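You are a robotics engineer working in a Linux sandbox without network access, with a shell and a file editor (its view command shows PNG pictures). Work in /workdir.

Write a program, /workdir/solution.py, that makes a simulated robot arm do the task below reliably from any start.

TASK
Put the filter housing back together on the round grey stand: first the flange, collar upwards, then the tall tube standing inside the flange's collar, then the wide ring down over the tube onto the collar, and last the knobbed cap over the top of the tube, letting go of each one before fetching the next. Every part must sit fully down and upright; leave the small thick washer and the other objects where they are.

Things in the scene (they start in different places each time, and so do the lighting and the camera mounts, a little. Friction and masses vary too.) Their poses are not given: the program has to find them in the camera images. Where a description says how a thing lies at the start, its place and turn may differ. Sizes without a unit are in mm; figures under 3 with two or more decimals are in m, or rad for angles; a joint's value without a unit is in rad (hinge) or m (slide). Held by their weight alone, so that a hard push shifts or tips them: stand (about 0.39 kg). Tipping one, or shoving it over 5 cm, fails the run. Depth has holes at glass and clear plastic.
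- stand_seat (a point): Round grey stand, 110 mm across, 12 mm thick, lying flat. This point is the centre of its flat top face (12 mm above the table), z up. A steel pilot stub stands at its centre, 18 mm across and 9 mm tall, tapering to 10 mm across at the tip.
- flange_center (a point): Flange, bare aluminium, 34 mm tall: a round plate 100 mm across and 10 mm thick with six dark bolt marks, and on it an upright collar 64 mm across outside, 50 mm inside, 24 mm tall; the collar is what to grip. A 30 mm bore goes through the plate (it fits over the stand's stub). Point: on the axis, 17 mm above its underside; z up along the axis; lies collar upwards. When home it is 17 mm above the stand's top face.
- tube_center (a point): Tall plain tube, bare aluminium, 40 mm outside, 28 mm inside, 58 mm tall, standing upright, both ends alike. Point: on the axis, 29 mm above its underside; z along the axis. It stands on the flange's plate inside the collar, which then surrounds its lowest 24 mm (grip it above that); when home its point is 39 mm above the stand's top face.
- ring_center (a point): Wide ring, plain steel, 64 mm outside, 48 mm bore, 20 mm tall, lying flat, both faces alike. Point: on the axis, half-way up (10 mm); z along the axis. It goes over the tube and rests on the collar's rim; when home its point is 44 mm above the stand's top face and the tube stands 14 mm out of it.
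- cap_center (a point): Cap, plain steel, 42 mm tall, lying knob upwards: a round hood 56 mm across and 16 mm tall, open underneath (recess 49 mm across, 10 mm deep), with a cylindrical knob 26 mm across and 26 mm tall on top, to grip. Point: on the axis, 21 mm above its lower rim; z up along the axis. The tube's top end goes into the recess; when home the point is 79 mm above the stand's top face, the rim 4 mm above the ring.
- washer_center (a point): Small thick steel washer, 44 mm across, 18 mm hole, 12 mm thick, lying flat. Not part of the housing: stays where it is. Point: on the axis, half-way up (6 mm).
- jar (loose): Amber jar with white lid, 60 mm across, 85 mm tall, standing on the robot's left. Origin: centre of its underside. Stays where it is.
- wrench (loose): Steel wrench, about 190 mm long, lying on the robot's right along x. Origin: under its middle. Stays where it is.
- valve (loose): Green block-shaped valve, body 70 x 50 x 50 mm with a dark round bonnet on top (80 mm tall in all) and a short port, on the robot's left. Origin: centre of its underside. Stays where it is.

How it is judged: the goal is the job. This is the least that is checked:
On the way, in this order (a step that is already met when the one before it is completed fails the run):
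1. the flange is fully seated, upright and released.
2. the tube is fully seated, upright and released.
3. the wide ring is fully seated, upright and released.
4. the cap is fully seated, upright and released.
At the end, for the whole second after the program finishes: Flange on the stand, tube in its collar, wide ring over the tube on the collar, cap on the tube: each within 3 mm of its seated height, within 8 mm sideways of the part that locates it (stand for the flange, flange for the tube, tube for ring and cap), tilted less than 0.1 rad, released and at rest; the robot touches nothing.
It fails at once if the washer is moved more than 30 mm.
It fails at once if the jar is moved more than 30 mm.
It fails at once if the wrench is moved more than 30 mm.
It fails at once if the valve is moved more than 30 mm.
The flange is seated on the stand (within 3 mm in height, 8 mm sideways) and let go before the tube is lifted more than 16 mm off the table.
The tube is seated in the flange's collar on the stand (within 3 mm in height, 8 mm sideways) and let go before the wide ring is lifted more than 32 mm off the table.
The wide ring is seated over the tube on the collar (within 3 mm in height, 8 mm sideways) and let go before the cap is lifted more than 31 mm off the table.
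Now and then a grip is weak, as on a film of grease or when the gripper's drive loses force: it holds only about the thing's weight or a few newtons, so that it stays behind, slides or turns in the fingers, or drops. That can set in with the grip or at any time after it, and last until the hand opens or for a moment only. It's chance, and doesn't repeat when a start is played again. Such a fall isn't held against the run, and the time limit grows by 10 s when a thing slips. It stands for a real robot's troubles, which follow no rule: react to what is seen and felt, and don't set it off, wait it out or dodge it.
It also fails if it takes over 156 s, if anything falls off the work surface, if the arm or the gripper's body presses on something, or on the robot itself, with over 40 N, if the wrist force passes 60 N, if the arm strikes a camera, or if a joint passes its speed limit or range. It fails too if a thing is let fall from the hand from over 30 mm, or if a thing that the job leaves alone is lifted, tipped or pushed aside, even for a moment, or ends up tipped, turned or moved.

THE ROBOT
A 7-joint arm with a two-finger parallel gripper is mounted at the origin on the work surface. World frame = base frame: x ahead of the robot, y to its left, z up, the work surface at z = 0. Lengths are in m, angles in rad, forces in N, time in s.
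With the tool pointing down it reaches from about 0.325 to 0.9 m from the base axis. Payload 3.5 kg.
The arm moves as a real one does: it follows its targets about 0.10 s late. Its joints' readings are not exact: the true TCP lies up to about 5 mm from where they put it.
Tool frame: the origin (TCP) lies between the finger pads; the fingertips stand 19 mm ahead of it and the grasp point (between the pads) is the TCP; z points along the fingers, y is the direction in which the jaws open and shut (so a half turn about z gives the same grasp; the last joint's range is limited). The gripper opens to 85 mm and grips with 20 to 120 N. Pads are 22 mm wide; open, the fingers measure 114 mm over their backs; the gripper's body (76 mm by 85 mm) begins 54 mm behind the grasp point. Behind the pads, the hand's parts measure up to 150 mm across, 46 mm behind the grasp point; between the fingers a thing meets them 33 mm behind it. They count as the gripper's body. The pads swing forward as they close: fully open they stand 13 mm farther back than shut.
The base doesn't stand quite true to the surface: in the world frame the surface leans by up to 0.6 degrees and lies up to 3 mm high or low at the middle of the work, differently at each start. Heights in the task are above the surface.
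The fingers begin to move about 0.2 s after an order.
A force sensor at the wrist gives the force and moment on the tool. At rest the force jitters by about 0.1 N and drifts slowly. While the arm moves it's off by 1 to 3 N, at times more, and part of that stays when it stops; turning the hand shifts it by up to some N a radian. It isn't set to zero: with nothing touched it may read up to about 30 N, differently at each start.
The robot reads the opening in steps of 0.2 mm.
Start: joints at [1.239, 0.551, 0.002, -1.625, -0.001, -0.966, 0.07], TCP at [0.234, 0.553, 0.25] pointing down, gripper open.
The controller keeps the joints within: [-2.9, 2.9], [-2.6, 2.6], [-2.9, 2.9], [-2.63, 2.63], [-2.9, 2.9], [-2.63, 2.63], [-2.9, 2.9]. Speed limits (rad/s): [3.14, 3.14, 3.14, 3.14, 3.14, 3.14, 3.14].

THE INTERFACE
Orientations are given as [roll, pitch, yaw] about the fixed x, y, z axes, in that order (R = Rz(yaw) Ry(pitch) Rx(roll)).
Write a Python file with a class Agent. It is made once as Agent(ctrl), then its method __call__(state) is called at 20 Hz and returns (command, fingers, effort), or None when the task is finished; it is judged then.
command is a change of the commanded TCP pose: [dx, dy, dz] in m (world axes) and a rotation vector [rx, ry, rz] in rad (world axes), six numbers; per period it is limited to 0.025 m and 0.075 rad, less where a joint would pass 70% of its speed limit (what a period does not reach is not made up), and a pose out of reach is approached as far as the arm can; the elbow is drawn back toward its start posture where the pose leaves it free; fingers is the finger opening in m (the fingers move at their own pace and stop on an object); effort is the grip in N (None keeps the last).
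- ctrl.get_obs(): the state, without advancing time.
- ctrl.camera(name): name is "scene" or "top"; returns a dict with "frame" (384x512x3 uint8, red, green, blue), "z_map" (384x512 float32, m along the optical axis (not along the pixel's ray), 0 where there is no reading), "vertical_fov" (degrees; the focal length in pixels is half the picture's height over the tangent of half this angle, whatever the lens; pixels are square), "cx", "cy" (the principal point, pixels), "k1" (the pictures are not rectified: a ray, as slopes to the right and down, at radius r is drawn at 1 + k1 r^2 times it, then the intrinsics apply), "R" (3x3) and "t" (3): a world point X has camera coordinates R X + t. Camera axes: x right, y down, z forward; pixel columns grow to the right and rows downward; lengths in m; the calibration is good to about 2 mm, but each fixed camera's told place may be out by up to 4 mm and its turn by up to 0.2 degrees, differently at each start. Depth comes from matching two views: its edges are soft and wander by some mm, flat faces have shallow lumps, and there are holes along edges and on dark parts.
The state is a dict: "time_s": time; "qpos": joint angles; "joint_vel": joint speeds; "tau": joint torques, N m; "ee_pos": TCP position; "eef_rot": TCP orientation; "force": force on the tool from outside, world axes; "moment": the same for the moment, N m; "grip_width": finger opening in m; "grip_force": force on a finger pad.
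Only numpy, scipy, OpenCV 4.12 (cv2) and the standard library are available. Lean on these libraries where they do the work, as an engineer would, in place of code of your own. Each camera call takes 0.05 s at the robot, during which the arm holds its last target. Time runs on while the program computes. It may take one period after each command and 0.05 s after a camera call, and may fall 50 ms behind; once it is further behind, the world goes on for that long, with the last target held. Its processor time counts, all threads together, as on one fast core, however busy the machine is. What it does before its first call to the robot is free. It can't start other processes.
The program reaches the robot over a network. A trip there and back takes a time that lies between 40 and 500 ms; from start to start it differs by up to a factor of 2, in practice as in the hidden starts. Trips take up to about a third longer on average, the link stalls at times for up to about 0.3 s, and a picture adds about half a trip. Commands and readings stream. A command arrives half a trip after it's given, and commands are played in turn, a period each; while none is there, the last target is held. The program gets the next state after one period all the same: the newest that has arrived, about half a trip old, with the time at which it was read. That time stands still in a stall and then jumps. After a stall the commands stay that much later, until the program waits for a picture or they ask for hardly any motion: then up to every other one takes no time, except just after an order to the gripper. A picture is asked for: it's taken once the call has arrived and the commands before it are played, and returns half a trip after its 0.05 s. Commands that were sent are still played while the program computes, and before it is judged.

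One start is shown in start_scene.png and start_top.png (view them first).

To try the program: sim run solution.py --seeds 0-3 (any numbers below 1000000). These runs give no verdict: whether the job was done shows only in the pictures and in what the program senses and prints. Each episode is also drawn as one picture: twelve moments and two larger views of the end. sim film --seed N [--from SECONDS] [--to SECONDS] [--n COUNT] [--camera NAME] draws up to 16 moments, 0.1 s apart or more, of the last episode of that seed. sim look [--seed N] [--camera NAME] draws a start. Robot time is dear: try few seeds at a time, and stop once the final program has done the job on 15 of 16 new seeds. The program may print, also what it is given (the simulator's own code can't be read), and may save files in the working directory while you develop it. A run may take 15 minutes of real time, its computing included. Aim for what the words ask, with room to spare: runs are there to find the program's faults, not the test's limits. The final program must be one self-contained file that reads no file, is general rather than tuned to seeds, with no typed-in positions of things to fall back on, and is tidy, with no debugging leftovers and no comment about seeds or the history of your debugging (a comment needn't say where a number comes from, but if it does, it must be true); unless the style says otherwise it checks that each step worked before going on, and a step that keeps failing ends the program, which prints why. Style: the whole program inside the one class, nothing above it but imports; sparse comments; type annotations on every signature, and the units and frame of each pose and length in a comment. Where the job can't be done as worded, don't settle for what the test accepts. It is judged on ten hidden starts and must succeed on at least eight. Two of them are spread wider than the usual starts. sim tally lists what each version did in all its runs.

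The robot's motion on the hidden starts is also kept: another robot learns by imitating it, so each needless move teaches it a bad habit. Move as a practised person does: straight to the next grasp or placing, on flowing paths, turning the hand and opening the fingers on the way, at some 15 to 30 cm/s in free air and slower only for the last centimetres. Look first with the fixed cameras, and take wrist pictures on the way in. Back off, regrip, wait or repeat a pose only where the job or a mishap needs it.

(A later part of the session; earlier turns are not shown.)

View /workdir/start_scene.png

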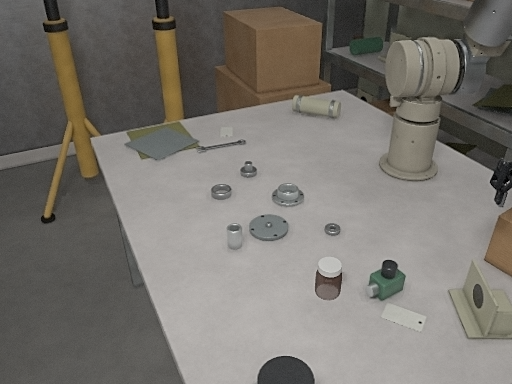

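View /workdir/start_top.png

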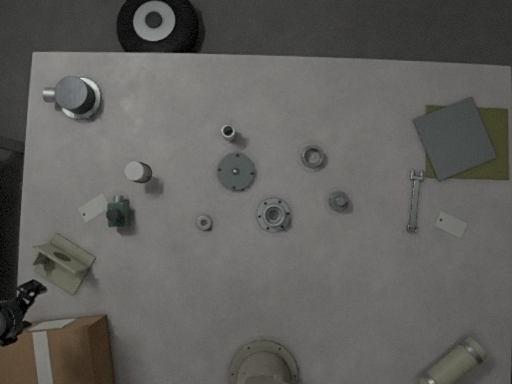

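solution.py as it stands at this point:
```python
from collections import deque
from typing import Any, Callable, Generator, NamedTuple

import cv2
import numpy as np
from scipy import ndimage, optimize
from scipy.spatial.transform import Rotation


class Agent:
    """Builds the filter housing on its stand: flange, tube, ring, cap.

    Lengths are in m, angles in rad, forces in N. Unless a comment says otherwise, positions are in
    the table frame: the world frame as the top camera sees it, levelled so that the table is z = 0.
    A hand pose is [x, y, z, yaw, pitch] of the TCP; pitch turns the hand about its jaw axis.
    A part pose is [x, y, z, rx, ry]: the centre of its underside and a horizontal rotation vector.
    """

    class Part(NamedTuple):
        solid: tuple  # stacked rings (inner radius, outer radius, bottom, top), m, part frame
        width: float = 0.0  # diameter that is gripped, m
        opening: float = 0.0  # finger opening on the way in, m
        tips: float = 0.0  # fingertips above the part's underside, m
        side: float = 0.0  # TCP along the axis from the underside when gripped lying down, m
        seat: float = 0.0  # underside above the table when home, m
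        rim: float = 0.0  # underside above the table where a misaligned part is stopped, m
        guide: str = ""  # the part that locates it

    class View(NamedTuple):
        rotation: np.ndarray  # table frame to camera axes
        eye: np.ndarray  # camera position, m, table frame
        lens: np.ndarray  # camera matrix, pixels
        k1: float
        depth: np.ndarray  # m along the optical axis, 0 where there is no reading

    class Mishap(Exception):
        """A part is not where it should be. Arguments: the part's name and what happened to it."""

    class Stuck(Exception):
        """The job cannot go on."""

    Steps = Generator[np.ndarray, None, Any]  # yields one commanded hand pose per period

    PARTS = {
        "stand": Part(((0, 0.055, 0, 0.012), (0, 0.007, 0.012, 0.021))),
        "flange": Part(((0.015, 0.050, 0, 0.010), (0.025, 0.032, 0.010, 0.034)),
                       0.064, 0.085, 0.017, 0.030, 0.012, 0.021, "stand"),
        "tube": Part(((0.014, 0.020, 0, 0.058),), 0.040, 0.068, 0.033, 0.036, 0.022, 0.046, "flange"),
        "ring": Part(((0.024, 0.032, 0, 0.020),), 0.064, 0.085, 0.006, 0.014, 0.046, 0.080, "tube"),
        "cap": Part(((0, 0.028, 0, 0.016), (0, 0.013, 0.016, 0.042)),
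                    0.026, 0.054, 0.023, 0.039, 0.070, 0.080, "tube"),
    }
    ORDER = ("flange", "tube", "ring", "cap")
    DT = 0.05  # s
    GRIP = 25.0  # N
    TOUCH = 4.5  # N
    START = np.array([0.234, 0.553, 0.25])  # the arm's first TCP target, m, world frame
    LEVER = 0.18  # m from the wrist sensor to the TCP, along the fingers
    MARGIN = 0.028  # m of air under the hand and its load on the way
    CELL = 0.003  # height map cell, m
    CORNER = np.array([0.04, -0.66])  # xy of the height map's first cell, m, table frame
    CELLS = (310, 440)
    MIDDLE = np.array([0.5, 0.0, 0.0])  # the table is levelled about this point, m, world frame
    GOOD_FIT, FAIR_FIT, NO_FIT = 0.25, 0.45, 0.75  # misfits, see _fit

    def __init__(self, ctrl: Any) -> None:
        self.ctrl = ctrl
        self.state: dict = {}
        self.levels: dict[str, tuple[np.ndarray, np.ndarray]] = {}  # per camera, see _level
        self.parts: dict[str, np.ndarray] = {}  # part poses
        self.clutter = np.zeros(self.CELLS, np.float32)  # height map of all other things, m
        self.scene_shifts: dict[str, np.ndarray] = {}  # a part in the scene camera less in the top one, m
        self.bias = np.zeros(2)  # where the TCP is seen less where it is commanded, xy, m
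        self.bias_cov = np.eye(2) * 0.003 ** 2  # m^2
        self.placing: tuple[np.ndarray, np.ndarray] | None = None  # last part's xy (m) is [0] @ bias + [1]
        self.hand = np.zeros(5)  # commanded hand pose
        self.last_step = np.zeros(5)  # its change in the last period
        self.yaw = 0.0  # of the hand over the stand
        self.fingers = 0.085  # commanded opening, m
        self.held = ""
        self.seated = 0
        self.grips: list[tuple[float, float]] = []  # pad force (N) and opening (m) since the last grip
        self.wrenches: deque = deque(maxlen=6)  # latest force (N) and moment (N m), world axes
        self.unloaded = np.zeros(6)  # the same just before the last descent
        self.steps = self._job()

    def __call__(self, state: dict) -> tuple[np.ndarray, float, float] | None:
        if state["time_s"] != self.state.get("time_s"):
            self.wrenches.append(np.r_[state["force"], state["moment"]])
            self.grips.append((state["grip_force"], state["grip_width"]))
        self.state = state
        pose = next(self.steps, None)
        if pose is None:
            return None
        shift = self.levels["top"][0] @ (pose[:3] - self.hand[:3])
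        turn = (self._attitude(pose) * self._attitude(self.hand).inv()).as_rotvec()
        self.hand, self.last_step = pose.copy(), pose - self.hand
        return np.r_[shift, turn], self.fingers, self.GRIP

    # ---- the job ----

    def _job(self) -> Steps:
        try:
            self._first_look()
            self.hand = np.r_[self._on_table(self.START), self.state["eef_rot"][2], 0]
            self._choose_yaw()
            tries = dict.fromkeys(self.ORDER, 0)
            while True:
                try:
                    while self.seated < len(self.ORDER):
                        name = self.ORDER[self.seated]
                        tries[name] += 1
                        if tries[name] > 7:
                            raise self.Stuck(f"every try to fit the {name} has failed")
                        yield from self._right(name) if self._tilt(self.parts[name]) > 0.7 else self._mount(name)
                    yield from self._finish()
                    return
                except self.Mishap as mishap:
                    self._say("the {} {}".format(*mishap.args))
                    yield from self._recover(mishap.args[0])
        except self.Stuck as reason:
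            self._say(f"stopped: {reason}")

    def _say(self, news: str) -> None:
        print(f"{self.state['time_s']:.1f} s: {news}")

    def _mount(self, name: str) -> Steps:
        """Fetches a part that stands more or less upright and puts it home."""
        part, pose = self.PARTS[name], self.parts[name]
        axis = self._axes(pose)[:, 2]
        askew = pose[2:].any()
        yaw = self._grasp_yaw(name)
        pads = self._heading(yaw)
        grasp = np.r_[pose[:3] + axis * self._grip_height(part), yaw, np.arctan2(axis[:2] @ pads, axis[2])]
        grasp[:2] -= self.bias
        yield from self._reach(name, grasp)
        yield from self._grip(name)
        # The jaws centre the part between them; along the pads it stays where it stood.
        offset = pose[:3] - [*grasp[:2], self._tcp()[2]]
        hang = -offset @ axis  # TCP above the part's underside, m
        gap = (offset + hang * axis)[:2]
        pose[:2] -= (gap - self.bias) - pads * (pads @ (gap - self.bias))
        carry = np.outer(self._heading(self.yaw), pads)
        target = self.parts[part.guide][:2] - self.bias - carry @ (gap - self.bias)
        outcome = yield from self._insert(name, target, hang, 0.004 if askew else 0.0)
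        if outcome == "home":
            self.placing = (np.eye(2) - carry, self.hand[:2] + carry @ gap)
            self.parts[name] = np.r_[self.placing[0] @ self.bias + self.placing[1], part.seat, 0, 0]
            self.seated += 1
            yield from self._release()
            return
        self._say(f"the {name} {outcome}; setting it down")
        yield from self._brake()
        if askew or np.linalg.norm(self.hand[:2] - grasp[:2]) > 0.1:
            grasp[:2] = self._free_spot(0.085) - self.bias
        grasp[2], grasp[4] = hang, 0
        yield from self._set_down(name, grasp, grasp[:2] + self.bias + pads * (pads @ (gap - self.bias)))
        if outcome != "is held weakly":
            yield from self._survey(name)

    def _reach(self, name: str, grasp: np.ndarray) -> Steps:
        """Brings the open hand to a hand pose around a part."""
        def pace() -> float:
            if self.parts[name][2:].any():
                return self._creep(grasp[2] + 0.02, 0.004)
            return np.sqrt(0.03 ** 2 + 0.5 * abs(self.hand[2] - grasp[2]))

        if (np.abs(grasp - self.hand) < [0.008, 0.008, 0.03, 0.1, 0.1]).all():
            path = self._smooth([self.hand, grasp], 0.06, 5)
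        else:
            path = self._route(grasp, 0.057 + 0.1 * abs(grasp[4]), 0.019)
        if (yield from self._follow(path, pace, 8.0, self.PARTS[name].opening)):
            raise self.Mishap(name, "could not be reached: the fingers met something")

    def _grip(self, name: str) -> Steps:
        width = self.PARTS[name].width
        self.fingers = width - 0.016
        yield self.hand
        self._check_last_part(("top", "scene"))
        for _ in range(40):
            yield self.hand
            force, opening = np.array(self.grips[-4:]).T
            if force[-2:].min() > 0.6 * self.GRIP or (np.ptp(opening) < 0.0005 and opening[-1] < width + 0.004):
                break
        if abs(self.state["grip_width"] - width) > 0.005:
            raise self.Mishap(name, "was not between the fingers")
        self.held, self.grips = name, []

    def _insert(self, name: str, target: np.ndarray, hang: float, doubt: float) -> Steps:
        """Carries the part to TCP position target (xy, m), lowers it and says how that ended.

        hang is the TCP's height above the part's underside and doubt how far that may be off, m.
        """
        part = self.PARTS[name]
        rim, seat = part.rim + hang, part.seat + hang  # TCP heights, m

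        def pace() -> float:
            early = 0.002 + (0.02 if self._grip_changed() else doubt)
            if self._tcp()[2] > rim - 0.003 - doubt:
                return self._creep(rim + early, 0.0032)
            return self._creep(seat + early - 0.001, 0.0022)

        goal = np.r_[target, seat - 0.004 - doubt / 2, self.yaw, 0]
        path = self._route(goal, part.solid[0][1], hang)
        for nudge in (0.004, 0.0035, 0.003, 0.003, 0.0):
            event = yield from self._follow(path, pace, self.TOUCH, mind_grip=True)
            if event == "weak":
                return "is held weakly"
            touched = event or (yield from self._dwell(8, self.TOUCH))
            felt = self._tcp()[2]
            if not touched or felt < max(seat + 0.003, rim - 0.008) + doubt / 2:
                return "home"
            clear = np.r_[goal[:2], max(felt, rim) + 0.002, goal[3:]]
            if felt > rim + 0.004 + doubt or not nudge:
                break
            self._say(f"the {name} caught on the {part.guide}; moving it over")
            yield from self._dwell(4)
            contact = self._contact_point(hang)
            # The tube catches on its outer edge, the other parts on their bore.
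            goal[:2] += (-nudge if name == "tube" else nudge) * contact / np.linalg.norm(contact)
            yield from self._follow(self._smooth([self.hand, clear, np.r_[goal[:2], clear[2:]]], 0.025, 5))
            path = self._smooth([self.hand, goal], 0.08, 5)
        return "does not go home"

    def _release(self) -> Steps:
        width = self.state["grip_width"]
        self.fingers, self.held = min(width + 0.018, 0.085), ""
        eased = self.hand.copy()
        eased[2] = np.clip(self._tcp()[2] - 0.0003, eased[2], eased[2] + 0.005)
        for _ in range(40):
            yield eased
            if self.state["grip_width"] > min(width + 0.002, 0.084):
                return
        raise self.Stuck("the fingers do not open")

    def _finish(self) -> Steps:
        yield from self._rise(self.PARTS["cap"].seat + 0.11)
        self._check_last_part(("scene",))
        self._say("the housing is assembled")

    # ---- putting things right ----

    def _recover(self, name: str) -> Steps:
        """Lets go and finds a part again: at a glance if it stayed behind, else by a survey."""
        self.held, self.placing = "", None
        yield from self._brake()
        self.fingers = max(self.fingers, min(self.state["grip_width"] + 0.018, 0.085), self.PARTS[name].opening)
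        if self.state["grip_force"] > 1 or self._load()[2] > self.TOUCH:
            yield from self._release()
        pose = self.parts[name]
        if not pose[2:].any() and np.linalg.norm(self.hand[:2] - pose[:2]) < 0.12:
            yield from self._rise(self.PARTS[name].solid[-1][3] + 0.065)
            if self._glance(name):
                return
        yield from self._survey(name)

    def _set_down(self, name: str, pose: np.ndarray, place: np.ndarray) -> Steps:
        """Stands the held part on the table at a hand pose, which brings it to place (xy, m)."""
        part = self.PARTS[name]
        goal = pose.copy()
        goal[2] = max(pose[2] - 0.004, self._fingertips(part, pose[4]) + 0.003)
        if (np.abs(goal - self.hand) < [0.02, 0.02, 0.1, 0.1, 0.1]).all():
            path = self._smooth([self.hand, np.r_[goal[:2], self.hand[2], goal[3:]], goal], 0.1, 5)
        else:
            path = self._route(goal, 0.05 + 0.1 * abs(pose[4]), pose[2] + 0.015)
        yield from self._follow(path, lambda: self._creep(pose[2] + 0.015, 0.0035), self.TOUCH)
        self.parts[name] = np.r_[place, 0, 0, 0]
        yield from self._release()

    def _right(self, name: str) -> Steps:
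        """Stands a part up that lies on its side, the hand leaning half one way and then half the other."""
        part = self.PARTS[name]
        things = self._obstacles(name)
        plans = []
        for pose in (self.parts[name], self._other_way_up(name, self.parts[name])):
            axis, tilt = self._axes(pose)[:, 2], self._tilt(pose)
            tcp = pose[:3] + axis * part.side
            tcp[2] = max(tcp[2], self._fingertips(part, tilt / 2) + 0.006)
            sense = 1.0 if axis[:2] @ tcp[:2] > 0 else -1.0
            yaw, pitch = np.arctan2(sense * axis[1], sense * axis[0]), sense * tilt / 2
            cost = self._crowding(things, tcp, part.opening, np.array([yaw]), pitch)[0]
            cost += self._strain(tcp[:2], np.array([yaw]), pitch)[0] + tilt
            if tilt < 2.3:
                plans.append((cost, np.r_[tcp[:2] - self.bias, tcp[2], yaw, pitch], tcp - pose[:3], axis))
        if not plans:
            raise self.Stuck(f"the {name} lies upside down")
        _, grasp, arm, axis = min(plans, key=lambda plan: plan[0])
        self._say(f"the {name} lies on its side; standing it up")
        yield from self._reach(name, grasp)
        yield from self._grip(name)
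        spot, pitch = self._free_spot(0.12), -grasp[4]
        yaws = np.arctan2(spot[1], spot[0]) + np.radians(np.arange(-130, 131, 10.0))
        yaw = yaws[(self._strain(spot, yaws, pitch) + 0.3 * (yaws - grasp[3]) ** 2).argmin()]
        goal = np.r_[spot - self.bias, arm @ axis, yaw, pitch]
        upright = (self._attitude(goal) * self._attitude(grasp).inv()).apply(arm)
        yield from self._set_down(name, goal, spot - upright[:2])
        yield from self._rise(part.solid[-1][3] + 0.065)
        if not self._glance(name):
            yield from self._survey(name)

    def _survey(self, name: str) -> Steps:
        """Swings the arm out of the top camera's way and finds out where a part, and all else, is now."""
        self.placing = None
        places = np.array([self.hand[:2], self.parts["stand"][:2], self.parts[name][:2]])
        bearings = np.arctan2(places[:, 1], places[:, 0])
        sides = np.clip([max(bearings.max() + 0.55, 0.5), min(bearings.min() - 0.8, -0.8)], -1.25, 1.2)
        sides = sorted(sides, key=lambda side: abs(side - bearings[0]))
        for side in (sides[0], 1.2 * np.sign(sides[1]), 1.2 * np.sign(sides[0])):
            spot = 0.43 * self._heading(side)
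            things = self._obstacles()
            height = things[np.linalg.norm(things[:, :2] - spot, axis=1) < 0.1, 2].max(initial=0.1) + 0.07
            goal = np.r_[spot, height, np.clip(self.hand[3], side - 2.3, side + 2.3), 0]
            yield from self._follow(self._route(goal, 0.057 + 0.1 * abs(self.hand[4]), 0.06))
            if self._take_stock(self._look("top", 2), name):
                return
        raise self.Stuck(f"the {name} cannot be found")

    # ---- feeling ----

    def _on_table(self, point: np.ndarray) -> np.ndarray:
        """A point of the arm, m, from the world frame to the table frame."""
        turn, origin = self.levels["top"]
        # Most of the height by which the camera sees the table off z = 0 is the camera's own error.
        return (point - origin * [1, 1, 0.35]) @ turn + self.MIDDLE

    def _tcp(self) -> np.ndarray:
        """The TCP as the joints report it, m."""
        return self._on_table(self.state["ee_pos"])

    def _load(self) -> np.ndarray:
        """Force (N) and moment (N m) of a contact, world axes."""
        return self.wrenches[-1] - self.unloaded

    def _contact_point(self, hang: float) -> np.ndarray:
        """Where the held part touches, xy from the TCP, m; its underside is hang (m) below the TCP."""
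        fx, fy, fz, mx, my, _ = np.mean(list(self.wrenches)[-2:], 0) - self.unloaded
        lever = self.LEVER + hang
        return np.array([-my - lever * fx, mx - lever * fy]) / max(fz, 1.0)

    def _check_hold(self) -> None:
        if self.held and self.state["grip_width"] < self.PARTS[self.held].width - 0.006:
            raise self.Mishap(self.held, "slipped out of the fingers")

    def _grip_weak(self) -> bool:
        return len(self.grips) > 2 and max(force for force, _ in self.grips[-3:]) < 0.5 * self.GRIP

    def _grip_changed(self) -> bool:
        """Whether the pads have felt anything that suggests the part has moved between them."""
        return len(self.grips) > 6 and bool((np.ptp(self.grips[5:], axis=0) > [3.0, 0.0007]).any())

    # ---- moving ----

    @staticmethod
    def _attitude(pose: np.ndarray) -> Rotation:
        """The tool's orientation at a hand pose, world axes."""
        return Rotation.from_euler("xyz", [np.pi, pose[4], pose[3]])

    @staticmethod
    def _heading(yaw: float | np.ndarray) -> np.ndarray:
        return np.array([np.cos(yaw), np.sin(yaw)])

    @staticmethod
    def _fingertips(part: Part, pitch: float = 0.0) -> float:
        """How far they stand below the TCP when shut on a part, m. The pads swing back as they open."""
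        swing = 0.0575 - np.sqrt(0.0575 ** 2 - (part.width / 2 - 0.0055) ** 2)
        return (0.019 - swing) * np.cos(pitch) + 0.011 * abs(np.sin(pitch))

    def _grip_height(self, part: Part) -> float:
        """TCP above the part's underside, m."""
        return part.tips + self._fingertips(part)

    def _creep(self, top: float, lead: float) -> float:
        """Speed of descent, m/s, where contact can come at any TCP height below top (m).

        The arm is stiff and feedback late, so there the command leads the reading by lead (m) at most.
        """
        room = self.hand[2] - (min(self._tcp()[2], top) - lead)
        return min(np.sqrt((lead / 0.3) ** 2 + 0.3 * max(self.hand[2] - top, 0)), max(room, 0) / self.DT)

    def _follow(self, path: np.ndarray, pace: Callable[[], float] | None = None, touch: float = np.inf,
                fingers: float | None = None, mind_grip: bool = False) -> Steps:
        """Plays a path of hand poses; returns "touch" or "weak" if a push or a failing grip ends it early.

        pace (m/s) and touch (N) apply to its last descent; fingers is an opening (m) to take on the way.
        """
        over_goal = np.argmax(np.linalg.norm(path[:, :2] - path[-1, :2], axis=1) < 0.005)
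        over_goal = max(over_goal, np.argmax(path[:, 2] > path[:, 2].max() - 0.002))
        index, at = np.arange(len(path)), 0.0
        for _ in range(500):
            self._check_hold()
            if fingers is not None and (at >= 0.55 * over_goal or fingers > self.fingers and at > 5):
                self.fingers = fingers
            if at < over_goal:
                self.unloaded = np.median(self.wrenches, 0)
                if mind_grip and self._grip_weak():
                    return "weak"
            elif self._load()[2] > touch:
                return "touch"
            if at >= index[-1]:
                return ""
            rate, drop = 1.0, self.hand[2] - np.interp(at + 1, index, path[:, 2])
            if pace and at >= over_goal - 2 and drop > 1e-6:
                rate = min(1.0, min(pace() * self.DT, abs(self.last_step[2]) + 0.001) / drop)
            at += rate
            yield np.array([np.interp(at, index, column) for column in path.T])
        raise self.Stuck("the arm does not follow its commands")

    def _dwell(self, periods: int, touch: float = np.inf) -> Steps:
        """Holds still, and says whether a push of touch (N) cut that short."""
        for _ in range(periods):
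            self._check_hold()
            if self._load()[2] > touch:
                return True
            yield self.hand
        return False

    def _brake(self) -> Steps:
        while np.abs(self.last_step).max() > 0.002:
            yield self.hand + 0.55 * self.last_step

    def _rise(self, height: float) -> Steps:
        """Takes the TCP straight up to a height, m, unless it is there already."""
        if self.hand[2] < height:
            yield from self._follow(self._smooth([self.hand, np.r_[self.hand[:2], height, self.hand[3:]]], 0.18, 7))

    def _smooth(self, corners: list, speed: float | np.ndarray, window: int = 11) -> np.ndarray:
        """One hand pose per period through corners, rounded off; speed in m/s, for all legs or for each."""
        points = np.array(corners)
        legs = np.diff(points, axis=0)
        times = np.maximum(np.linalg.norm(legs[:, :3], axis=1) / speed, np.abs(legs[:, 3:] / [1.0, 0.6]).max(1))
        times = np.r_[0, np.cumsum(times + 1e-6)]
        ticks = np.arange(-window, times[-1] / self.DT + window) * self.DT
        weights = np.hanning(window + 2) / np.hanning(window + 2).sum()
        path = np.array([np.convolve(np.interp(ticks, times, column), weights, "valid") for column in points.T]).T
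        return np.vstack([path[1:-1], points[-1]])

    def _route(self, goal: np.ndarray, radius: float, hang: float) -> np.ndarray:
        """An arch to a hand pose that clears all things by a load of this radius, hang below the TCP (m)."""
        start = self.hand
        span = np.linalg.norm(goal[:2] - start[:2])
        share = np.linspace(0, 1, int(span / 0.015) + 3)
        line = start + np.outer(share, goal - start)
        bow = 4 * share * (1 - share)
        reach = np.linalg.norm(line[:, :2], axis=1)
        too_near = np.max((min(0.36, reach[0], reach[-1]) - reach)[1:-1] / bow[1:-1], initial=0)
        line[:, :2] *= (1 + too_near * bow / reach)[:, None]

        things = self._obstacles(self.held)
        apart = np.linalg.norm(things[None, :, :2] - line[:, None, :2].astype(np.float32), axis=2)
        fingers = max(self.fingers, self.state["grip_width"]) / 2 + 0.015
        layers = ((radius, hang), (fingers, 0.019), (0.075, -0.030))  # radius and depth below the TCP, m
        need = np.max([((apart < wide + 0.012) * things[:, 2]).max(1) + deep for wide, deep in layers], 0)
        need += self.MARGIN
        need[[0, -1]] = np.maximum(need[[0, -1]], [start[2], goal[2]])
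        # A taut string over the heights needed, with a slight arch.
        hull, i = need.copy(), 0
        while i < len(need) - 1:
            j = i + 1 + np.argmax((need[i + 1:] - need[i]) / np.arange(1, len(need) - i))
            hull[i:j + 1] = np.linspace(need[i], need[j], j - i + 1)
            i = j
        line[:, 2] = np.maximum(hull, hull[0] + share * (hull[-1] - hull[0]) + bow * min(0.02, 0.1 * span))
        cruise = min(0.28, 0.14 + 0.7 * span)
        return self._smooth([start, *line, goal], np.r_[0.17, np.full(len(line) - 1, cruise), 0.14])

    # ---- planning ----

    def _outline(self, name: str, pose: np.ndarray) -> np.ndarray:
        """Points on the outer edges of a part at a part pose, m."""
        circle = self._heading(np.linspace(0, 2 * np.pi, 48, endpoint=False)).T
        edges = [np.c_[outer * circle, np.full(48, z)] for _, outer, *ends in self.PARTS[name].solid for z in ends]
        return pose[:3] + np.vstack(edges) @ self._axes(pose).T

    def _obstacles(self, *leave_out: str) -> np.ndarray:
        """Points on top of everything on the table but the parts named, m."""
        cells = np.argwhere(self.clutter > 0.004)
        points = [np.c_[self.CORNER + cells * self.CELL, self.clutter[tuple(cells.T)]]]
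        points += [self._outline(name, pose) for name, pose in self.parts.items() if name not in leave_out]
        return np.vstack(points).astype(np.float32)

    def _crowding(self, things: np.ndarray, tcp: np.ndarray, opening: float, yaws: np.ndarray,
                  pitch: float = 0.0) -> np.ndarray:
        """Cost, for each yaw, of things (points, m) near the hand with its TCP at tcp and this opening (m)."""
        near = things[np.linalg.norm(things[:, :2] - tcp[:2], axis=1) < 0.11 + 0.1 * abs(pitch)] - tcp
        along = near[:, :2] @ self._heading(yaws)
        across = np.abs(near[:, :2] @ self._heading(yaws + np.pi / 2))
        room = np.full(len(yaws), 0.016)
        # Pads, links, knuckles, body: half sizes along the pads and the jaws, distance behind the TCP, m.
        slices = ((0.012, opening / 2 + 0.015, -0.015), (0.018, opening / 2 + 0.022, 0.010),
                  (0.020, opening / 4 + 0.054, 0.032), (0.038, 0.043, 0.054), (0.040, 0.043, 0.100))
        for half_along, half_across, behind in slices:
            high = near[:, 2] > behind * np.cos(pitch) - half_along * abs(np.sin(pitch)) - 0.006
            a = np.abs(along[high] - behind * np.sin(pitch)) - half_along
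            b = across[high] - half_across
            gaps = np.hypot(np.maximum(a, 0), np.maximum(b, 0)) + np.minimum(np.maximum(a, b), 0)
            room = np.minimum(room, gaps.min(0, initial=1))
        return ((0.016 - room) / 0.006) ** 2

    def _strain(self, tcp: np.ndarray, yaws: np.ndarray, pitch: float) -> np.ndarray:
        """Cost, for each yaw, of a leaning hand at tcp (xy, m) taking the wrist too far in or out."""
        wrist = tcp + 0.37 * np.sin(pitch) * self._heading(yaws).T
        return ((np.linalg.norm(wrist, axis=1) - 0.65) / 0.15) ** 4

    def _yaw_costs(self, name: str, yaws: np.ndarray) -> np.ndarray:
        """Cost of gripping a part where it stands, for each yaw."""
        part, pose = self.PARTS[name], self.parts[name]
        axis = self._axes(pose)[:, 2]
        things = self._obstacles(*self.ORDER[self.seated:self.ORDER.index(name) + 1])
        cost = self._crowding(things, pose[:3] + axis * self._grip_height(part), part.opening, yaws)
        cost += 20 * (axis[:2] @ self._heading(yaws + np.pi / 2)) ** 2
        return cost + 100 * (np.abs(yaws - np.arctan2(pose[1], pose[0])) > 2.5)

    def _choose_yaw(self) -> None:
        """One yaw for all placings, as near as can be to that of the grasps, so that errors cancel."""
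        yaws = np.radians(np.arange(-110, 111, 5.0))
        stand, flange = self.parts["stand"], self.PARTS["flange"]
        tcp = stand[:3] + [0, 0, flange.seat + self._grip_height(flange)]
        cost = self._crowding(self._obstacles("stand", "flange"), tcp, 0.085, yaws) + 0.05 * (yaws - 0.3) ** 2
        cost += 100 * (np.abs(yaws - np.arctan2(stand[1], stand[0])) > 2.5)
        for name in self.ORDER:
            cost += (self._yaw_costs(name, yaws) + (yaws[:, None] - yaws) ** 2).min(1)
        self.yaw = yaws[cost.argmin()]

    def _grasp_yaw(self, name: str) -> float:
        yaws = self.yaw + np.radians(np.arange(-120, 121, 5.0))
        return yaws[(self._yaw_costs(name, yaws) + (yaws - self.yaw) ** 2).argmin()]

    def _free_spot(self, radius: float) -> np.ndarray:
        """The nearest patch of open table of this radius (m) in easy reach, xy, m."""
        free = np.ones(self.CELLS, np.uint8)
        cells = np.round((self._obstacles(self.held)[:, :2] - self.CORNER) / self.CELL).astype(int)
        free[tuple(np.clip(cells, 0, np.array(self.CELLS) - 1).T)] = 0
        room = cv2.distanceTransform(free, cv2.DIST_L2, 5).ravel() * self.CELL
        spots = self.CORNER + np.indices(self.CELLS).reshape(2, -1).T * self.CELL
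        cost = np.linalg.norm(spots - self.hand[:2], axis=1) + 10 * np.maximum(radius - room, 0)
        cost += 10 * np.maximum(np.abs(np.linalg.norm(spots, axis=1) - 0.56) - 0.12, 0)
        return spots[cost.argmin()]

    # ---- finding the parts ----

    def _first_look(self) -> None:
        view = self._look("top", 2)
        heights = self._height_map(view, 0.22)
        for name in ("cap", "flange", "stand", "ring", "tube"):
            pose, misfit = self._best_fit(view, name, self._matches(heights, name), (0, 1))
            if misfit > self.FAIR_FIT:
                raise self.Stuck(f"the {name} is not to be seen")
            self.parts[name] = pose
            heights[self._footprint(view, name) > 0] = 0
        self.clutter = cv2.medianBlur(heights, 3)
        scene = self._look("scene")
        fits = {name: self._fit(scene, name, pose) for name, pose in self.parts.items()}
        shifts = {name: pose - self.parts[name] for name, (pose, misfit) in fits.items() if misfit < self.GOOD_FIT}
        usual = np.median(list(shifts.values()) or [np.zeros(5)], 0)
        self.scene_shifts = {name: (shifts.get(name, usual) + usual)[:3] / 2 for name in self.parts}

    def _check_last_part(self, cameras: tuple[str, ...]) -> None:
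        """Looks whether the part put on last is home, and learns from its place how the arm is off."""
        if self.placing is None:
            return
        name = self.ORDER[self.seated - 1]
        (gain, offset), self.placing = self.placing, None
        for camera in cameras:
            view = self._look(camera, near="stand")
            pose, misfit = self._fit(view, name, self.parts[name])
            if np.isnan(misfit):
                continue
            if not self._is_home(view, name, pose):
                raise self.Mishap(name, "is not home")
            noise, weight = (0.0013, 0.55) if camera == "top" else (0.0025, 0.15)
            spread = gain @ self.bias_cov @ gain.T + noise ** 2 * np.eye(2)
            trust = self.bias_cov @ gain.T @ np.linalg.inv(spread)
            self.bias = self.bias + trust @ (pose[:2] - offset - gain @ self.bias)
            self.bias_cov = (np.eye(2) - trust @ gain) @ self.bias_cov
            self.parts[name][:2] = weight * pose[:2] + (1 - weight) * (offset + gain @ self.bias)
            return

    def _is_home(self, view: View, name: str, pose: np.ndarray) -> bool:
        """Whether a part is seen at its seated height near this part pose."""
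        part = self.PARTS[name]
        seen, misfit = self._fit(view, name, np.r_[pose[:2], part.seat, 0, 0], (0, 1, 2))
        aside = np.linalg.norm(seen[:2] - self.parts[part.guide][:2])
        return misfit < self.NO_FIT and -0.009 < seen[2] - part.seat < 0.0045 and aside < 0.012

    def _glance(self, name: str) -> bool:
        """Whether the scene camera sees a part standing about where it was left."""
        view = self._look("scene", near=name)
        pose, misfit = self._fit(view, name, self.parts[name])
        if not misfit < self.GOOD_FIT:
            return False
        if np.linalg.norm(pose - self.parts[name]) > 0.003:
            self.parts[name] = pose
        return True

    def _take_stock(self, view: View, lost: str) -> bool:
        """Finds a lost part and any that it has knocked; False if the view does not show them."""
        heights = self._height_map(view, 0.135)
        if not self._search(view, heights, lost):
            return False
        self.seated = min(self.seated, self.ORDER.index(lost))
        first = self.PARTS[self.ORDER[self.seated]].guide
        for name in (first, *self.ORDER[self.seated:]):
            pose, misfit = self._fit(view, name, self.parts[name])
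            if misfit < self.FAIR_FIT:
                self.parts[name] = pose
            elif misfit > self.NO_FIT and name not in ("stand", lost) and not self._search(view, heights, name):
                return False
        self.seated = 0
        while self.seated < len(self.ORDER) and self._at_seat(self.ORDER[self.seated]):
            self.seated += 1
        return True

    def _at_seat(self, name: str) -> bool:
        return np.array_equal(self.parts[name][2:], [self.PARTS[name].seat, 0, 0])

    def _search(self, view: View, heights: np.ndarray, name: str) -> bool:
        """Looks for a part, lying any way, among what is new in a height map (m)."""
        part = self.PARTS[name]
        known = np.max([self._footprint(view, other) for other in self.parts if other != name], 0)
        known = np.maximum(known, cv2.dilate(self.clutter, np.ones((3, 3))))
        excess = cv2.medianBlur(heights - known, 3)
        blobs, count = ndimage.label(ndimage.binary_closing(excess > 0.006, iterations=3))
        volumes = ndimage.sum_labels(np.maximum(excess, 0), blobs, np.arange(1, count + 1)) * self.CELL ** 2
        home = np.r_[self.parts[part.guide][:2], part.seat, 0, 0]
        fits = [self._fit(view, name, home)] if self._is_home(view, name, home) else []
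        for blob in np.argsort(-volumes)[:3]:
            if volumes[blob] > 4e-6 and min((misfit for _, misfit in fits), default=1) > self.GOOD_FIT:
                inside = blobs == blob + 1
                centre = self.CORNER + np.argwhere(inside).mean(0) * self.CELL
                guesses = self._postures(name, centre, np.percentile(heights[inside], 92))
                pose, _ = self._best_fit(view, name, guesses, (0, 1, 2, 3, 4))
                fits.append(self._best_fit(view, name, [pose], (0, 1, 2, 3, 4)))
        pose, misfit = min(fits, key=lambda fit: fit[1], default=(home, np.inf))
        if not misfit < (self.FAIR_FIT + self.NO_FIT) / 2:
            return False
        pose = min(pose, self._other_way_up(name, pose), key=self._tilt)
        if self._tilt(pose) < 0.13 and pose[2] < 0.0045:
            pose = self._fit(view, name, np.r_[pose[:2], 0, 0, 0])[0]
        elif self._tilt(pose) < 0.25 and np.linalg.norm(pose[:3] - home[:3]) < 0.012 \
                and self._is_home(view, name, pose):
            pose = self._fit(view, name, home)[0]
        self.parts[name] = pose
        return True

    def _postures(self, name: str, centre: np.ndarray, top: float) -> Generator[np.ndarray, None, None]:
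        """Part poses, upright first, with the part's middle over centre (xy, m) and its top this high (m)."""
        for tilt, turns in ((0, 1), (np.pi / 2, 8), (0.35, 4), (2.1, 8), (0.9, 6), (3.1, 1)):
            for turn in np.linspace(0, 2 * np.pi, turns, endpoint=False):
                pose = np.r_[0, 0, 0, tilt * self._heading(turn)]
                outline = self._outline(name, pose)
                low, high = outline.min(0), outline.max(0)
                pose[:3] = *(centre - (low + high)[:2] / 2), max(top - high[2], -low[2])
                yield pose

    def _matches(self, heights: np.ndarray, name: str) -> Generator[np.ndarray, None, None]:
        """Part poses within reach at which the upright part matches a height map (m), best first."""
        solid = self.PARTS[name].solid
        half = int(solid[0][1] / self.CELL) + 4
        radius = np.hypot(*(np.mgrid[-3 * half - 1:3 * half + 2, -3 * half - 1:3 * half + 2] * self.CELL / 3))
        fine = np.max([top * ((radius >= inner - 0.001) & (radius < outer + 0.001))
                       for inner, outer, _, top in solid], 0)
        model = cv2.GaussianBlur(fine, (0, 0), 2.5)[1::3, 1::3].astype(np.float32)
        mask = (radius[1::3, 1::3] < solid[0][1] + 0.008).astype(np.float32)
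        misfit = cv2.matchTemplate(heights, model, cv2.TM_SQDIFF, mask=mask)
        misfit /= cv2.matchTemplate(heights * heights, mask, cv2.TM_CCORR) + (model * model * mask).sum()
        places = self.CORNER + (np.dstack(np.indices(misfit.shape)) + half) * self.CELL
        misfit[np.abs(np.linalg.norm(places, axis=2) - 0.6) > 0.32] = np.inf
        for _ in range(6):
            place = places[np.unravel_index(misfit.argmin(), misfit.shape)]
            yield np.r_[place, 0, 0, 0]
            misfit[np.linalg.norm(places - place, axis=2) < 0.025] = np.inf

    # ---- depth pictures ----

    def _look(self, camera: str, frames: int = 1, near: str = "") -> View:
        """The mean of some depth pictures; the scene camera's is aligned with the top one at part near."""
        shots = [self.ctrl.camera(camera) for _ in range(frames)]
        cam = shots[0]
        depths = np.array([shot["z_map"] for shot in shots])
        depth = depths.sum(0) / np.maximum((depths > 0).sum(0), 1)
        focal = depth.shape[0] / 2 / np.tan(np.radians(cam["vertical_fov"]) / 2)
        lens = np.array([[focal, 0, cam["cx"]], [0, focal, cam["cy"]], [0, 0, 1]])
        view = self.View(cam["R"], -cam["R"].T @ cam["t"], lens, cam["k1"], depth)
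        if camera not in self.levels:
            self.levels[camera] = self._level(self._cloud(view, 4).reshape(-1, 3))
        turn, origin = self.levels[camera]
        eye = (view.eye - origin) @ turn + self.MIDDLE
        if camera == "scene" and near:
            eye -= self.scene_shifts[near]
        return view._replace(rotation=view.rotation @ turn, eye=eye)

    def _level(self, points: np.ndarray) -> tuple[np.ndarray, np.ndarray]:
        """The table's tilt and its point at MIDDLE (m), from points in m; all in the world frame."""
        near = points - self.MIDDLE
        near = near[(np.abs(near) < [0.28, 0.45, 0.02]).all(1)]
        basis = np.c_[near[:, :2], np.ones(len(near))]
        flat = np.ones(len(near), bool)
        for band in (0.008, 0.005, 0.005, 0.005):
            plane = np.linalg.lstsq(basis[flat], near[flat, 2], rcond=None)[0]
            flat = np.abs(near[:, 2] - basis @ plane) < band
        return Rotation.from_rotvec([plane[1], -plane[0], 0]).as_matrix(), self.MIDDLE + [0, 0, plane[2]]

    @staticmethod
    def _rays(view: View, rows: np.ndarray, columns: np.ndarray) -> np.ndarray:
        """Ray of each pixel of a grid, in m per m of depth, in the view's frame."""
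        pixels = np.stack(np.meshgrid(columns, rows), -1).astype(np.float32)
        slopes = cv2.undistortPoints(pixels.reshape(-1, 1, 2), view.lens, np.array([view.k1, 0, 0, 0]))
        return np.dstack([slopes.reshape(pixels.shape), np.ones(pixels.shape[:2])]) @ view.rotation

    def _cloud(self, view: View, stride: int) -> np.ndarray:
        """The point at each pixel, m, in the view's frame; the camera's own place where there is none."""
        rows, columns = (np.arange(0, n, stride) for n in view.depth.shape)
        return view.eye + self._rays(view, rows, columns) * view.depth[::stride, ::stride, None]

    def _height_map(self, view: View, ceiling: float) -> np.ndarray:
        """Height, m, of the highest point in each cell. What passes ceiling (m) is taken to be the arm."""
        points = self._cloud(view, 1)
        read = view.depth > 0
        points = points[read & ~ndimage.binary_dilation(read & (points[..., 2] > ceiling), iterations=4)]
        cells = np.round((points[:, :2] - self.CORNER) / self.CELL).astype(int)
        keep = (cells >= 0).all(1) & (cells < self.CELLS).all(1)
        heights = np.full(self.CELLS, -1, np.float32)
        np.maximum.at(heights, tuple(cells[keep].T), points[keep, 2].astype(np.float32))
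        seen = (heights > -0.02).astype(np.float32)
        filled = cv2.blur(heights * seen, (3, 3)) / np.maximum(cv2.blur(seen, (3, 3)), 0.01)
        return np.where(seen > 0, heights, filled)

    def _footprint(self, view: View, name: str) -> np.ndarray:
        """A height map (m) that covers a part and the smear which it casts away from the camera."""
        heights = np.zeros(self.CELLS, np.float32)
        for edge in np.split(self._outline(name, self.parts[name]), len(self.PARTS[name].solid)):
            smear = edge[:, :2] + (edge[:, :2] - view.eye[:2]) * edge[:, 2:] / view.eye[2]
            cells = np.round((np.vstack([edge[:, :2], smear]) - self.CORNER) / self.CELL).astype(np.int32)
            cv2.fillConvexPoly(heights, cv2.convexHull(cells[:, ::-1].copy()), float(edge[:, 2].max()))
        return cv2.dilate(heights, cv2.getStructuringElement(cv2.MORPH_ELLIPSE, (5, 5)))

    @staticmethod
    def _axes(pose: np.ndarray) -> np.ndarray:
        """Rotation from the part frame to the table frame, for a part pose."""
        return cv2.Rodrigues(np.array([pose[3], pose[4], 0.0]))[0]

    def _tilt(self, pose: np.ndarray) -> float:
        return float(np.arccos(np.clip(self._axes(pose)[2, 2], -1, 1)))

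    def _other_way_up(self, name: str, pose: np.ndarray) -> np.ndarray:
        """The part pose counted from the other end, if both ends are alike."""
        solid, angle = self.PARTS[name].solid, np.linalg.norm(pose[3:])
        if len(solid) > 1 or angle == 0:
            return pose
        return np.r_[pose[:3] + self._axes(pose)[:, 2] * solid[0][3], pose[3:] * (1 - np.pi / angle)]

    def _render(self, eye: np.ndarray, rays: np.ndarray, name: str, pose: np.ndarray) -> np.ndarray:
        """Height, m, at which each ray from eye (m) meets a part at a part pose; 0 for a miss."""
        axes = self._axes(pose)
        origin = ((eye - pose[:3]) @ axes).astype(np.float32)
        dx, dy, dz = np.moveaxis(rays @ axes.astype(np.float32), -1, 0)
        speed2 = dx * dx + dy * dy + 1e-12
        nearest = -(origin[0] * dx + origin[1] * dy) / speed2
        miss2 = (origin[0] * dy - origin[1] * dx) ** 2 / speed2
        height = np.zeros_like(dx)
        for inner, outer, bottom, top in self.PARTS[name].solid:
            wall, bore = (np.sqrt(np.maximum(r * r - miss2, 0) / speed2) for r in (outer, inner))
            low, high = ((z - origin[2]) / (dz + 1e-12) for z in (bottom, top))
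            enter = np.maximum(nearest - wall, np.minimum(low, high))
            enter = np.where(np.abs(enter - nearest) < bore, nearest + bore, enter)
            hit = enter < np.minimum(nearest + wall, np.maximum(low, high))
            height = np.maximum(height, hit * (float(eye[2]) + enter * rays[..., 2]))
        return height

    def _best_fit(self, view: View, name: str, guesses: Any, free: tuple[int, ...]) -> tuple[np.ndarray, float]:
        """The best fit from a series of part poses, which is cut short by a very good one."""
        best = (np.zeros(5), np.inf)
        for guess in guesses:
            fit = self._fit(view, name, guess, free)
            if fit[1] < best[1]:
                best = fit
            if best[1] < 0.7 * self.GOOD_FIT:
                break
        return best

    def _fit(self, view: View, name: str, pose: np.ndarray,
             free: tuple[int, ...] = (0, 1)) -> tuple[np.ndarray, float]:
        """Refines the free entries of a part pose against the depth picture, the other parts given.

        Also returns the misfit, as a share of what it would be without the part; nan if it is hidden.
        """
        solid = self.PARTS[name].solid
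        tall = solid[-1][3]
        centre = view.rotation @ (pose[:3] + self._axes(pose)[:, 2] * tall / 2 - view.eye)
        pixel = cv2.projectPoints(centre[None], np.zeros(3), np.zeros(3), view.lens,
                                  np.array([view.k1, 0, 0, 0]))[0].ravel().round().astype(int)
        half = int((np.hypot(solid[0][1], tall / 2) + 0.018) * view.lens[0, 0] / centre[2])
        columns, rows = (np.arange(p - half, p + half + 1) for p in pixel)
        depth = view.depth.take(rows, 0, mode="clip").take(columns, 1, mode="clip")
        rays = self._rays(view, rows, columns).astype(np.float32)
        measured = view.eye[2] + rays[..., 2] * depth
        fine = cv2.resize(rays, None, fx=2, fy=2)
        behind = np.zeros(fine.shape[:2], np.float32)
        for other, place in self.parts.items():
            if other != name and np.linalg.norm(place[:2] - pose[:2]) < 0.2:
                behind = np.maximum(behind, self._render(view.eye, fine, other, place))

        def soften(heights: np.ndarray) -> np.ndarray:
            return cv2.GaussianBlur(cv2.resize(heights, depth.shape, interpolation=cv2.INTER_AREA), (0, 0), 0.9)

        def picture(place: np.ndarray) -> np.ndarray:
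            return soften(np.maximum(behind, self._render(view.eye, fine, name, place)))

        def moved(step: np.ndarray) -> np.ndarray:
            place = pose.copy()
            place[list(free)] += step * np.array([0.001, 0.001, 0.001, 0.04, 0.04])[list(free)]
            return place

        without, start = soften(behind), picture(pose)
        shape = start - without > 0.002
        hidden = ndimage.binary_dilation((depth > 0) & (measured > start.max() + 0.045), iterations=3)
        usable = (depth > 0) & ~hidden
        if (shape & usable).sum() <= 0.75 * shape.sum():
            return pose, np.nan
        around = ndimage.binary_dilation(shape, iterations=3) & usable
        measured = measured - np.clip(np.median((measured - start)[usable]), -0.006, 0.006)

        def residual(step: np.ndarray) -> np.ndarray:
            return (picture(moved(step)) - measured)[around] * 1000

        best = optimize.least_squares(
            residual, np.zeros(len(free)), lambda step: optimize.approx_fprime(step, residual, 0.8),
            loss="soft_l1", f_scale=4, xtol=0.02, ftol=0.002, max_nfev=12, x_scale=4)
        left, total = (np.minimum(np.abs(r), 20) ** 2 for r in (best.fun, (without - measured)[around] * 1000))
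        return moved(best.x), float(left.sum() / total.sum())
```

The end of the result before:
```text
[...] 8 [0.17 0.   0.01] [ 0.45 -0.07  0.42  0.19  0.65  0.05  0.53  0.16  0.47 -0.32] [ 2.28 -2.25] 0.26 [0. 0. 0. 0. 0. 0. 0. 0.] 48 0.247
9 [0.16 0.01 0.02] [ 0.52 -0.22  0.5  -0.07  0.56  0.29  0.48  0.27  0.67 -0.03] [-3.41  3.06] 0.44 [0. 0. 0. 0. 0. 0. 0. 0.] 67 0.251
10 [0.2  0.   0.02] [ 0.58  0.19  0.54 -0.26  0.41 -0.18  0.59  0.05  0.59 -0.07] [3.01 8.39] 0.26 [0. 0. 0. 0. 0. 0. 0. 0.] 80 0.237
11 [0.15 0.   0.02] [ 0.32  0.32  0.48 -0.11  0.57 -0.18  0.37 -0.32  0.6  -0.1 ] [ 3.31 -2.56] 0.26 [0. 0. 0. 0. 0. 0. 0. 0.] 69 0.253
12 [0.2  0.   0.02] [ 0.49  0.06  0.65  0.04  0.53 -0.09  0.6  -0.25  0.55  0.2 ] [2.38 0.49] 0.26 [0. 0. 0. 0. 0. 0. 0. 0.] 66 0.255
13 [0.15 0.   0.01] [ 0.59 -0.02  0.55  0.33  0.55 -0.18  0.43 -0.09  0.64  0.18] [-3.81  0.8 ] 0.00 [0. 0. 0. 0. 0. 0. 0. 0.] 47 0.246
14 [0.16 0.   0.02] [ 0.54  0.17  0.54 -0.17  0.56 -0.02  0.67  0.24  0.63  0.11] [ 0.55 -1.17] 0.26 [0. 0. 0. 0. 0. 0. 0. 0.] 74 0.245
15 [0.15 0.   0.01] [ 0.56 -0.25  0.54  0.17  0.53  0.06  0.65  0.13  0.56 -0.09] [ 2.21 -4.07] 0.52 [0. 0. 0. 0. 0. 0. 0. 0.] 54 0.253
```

```bash
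cd /workdir; python3 - <<'E'
s=open('solution.py').read()
s=s.replace('''            if at < over_goal:
                self.unloaded = np.median(self.wrenches, 0)
                if mind_grip and self._grip_weak():
                    return "weak"
            elif self._load()[2] > touch:
                return "touch"
''','''            lately = np.median(self.wrenches, 0)
            if pace and (at < over_goal or lately[2] < self.unloaded[2] - 1):
                self.unloaded = lately
            if at < over_goal and mind_grip and self._grip_weak():
                return "weak"
            if at >= over_goal and self._load()[2] > touch:
                return "touch"
''')
s=s.replace('''            path = self._smooth([self.hand, goal], 0.08, 5)
''','''            for _ in range(10):
                if self._load()[2] > self.TOUCH / 2:
                    yield self.hand
            path = self._smooth([self.hand, goal], 0.08, 5)
''')
open('solution.py','w').write(s)
E
cat solution.py dev_tail.py > dev.py; sim run dev.py --seeds 7-12 | grep -v drawn
```

```text
seed 7: ran (31.59 s, 0.12 s of it while the program computed)
  peaks (forces smoothed over 0.04 s; joint_speed as a share of its limit): {'wrist_N': 12.76, 'joint_speed': 0.23}
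  printed:
    LOG 9961
        home seat err -0.4 pick yaw 0.26 grip ptp [1.064 0.   ]
    8.2 release flange bias [0. 0.] yaw 0.26
        home? flange top True 0.07 [ 3.4 -4.3 -0.2]
        home seat err -0.6 pick yaw 0.26 grip ptp [0.354 0.   ]
    16.4 release tube bias [ 1.077 -4.02 ] yaw 0.26
        home? tube top True 0.11 [0.6 1.7 2.2]
        home seat err -0.1 pick yaw 0.26 grip ptp [0.51 0.  ]
    23.2 release ring bias [ 0.909 -3.391] yaw 0.26
        home? ring top True 0.14 [4.3 0.7 2.3]
        home seat err 0.2 pick yaw 0.26 grip ptp [0.53 0.  ]
    29.0 release cap bias [ 0.995 -3.713] yaw 0.26
        home? cap scene True 0.13 [-3.8  2.  -2.7]
    30.0 s: the housing is assembled
seed 8: ran (33.73 s, 0.11 s of it while the program computed)
  peaks (forces smoothed over 0.04 s; joint_speed as a share of its limit): {'wrist_N': 21.78, 'joint_speed': 0.22}
  printed:
    LOG 1762
        home seat err 0.2 pick yaw 0.26 grip ptp [1.06 0.  ]
    7.4 release flange bias [0. 0.] yaw 0.26
        home? flange top True 0.10 [ 1.3 -2.7  0.2]
        home seat err -0.1 pick yaw 0.26 grip ptp [0.666 0.   ]
    14.5 release tube bias [ 0.65  -2.425] yaw 0.26
        home? tube top True 0.13 [ 0.8 -0.3  0. ]
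        is held weakly seat err -46.5 pick yaw 0.26 grip ptp [0.185 0.   ]
    18.2 s: the ring is held weakly; setting it down
    18.4 s: the ring slipped out of the fingers
        glance ring True [0. 0. 0. 0. 0.]
        home seat err 0.1 pick yaw 0.26 grip ptp [0.814 0.   ]
    24.8 release ring bias [ 0.708 -2.643] yaw 0.26
        home? ring top True 0.21 [ 1.9  1.1 -0.8]
        home seat err 0.1 pick yaw 0.26 grip ptp [0.548 0.   ]
    31.1 release cap bias [ 0.657 -2.451] yaw 0.26
        home? cap scene True 0.11 [-0.5  0.6  1.6]
    32.1 s: the housing is assembled
seed 9: ran (33.2 s, 0.12 s of it while the program computed)
  peaks (forces smoothed over 0.04 s; joint_speed as a share of its limit): {'wrist_N': 15.62, 'joint_speed': 0.21}
  printed:
    LOG 6334
        home seat err 0.1 pick yaw 0.44 grip ptp [0.605 0.   ]
    7.3 release flange bias [0. 0.] yaw 0.44
        home? flange top True 0.09 [ 0.5 -0.5 -0.3]
        home seat err -0.1 pick yaw 0.44 grip ptp [0.526 0.   ]
    15.9 release tube bias [ 0.216 -0.464] yaw 0.44
        home? tube top True 0.12 [-2.1  0.2 -0.8]
        home seat err 0.1 pick yaw 0.44 grip ptp [0.457 0.   ]
    24.4 release ring bias [-0.016  0.034] yaw 0.44
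        home? ring top True 0.26 [-1.9 -0.7 -2.6]
        home seat err 0.1 pick yaw 0.44 grip ptp [0.679 0.   ]
    30.6 release cap bias [-0.17   0.365] yaw 0.44
        home? cap scene True 0.11 [-0.1 -0.2  1.6]
    31.6 s: the housing is assembled
seed 10: ran (34.04 s, 0.17 s of it while the program computed)
  peaks (forces smoothed over 0.04 s; joint_speed as a share of its limit): {'wrist_N': 15.04, 'joint_speed': 0.22}
  printed:
    LOG 5351
        home seat err -1.3 pick yaw 0.26 grip ptp [0.753 0.   ]
    10.2 release flange bias [0. 0.] yaw 0.26
        home? flange top True 0.12 [ 3.5 -6.7 -1.2]
        home seat err -0.7 pick yaw 0.26 grip ptp [0.873 0.   ]
    18.3 release tube bias [ 1.589 -5.93 ] yaw 0.26
        home? tube scene True 0.17 [ 0.5 -1.   0. ]
        home seat err -0.2 pick yaw 0.26 grip ptp [1.086 0.   ]
    24.6 release ring bias [ 1.644 -6.134] yaw 0.26
        home? ring top True 0.40 [ 1.4  0.5 -5.9]
        home seat err -0.4 pick yaw 0.26 grip ptp [0.437 0.191]
    31.4 release cap bias [ 1.681 -6.273] yaw 0.26
        home? cap scene True 0.15 [-0.2 -0.9  0. ]
    32.4 s: the housing is assembled
seed 11: ran (38.81 s, 0.11 s of it while the program computed)
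  peaks (forces smoothed over 0.04 s; joint_speed as a share of its limit): {'wrist_N': 25.63, 'joint_speed': 0.28}
  printed:
    LOG 3965
        home seat err -0.1 pick yaw 0.26 grip ptp [0.949 0.   ]
    9.0 release flange bias [0. 0.] yaw 0.26
        home? flange top True 0.07 [ 5.1 -1.1  0. ]
        home seat err -0.3 pick yaw 0.26 grip ptp [0.701 0.   ]
    18.3 release tube bias [ 0.514 -1.916] yaw 0.26
        home? tube top True 0.17 [ 6.4 -0.9  0. ]
        home seat err 0.8 pick yaw 0.26 grip ptp [0.481 0.   ]
    27.7 release ring bias [ 0.814 -3.038] yaw 0.26
        home? ring scene True 0.13 [-2.2  0.1  0. ]
        home seat err -0.1 pick yaw 0.26 grip ptp [0.505 0.   ]
    35.9 release cap bias [ 0.795 -2.965] yaw 0.26
        home? cap scene True 0.10 [ 1.3 -0.3 -0. ]
    37.0 s: the housing is assembled
seed 12: ran (28.49 s, 0.16 s of it while the program computed)
  peaks (forces smoothed over 0.04 s; joint_speed as a share of its limit): {'wrist_N': 20.18, 'joint_speed': 0.21}
  printed:
    LOG 2148
        home seat err 0.1 pick yaw 0.26 grip ptp [0.666 0.   ]
    7.5 release flange bias [0. 0.] yaw 0.26
        home? flange scene True 0.04 [ 1.3 -2.1  0. ]
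        home seat err -0.2 pick yaw 0.26 grip ptp [0.466 0.   ]
    13.4 release tube bias [ 0.362 -1.352] yaw 0.26
        home? tube top True 0.17 [-0.7 -2.   1.5]
        home seat err -0.5 pick yaw 0.26 grip ptp [0.551 0.   ]
    20.5 release ring bias [ 0.696 -2.596] yaw 0.26
        home? ring top True 0.14 [ 1.3 -0.5 -1.1]
        home seat err 0.7 pick yaw 0.26 grip ptp [0.442 0.   ]
    26.0 release cap bias [ 0.764 -2.85 ] yaw 0.26
        home? cap scene True 0.17 [-0.8  0.1 -0.7]
    26.9 s: the housing is assembled
6 run
```

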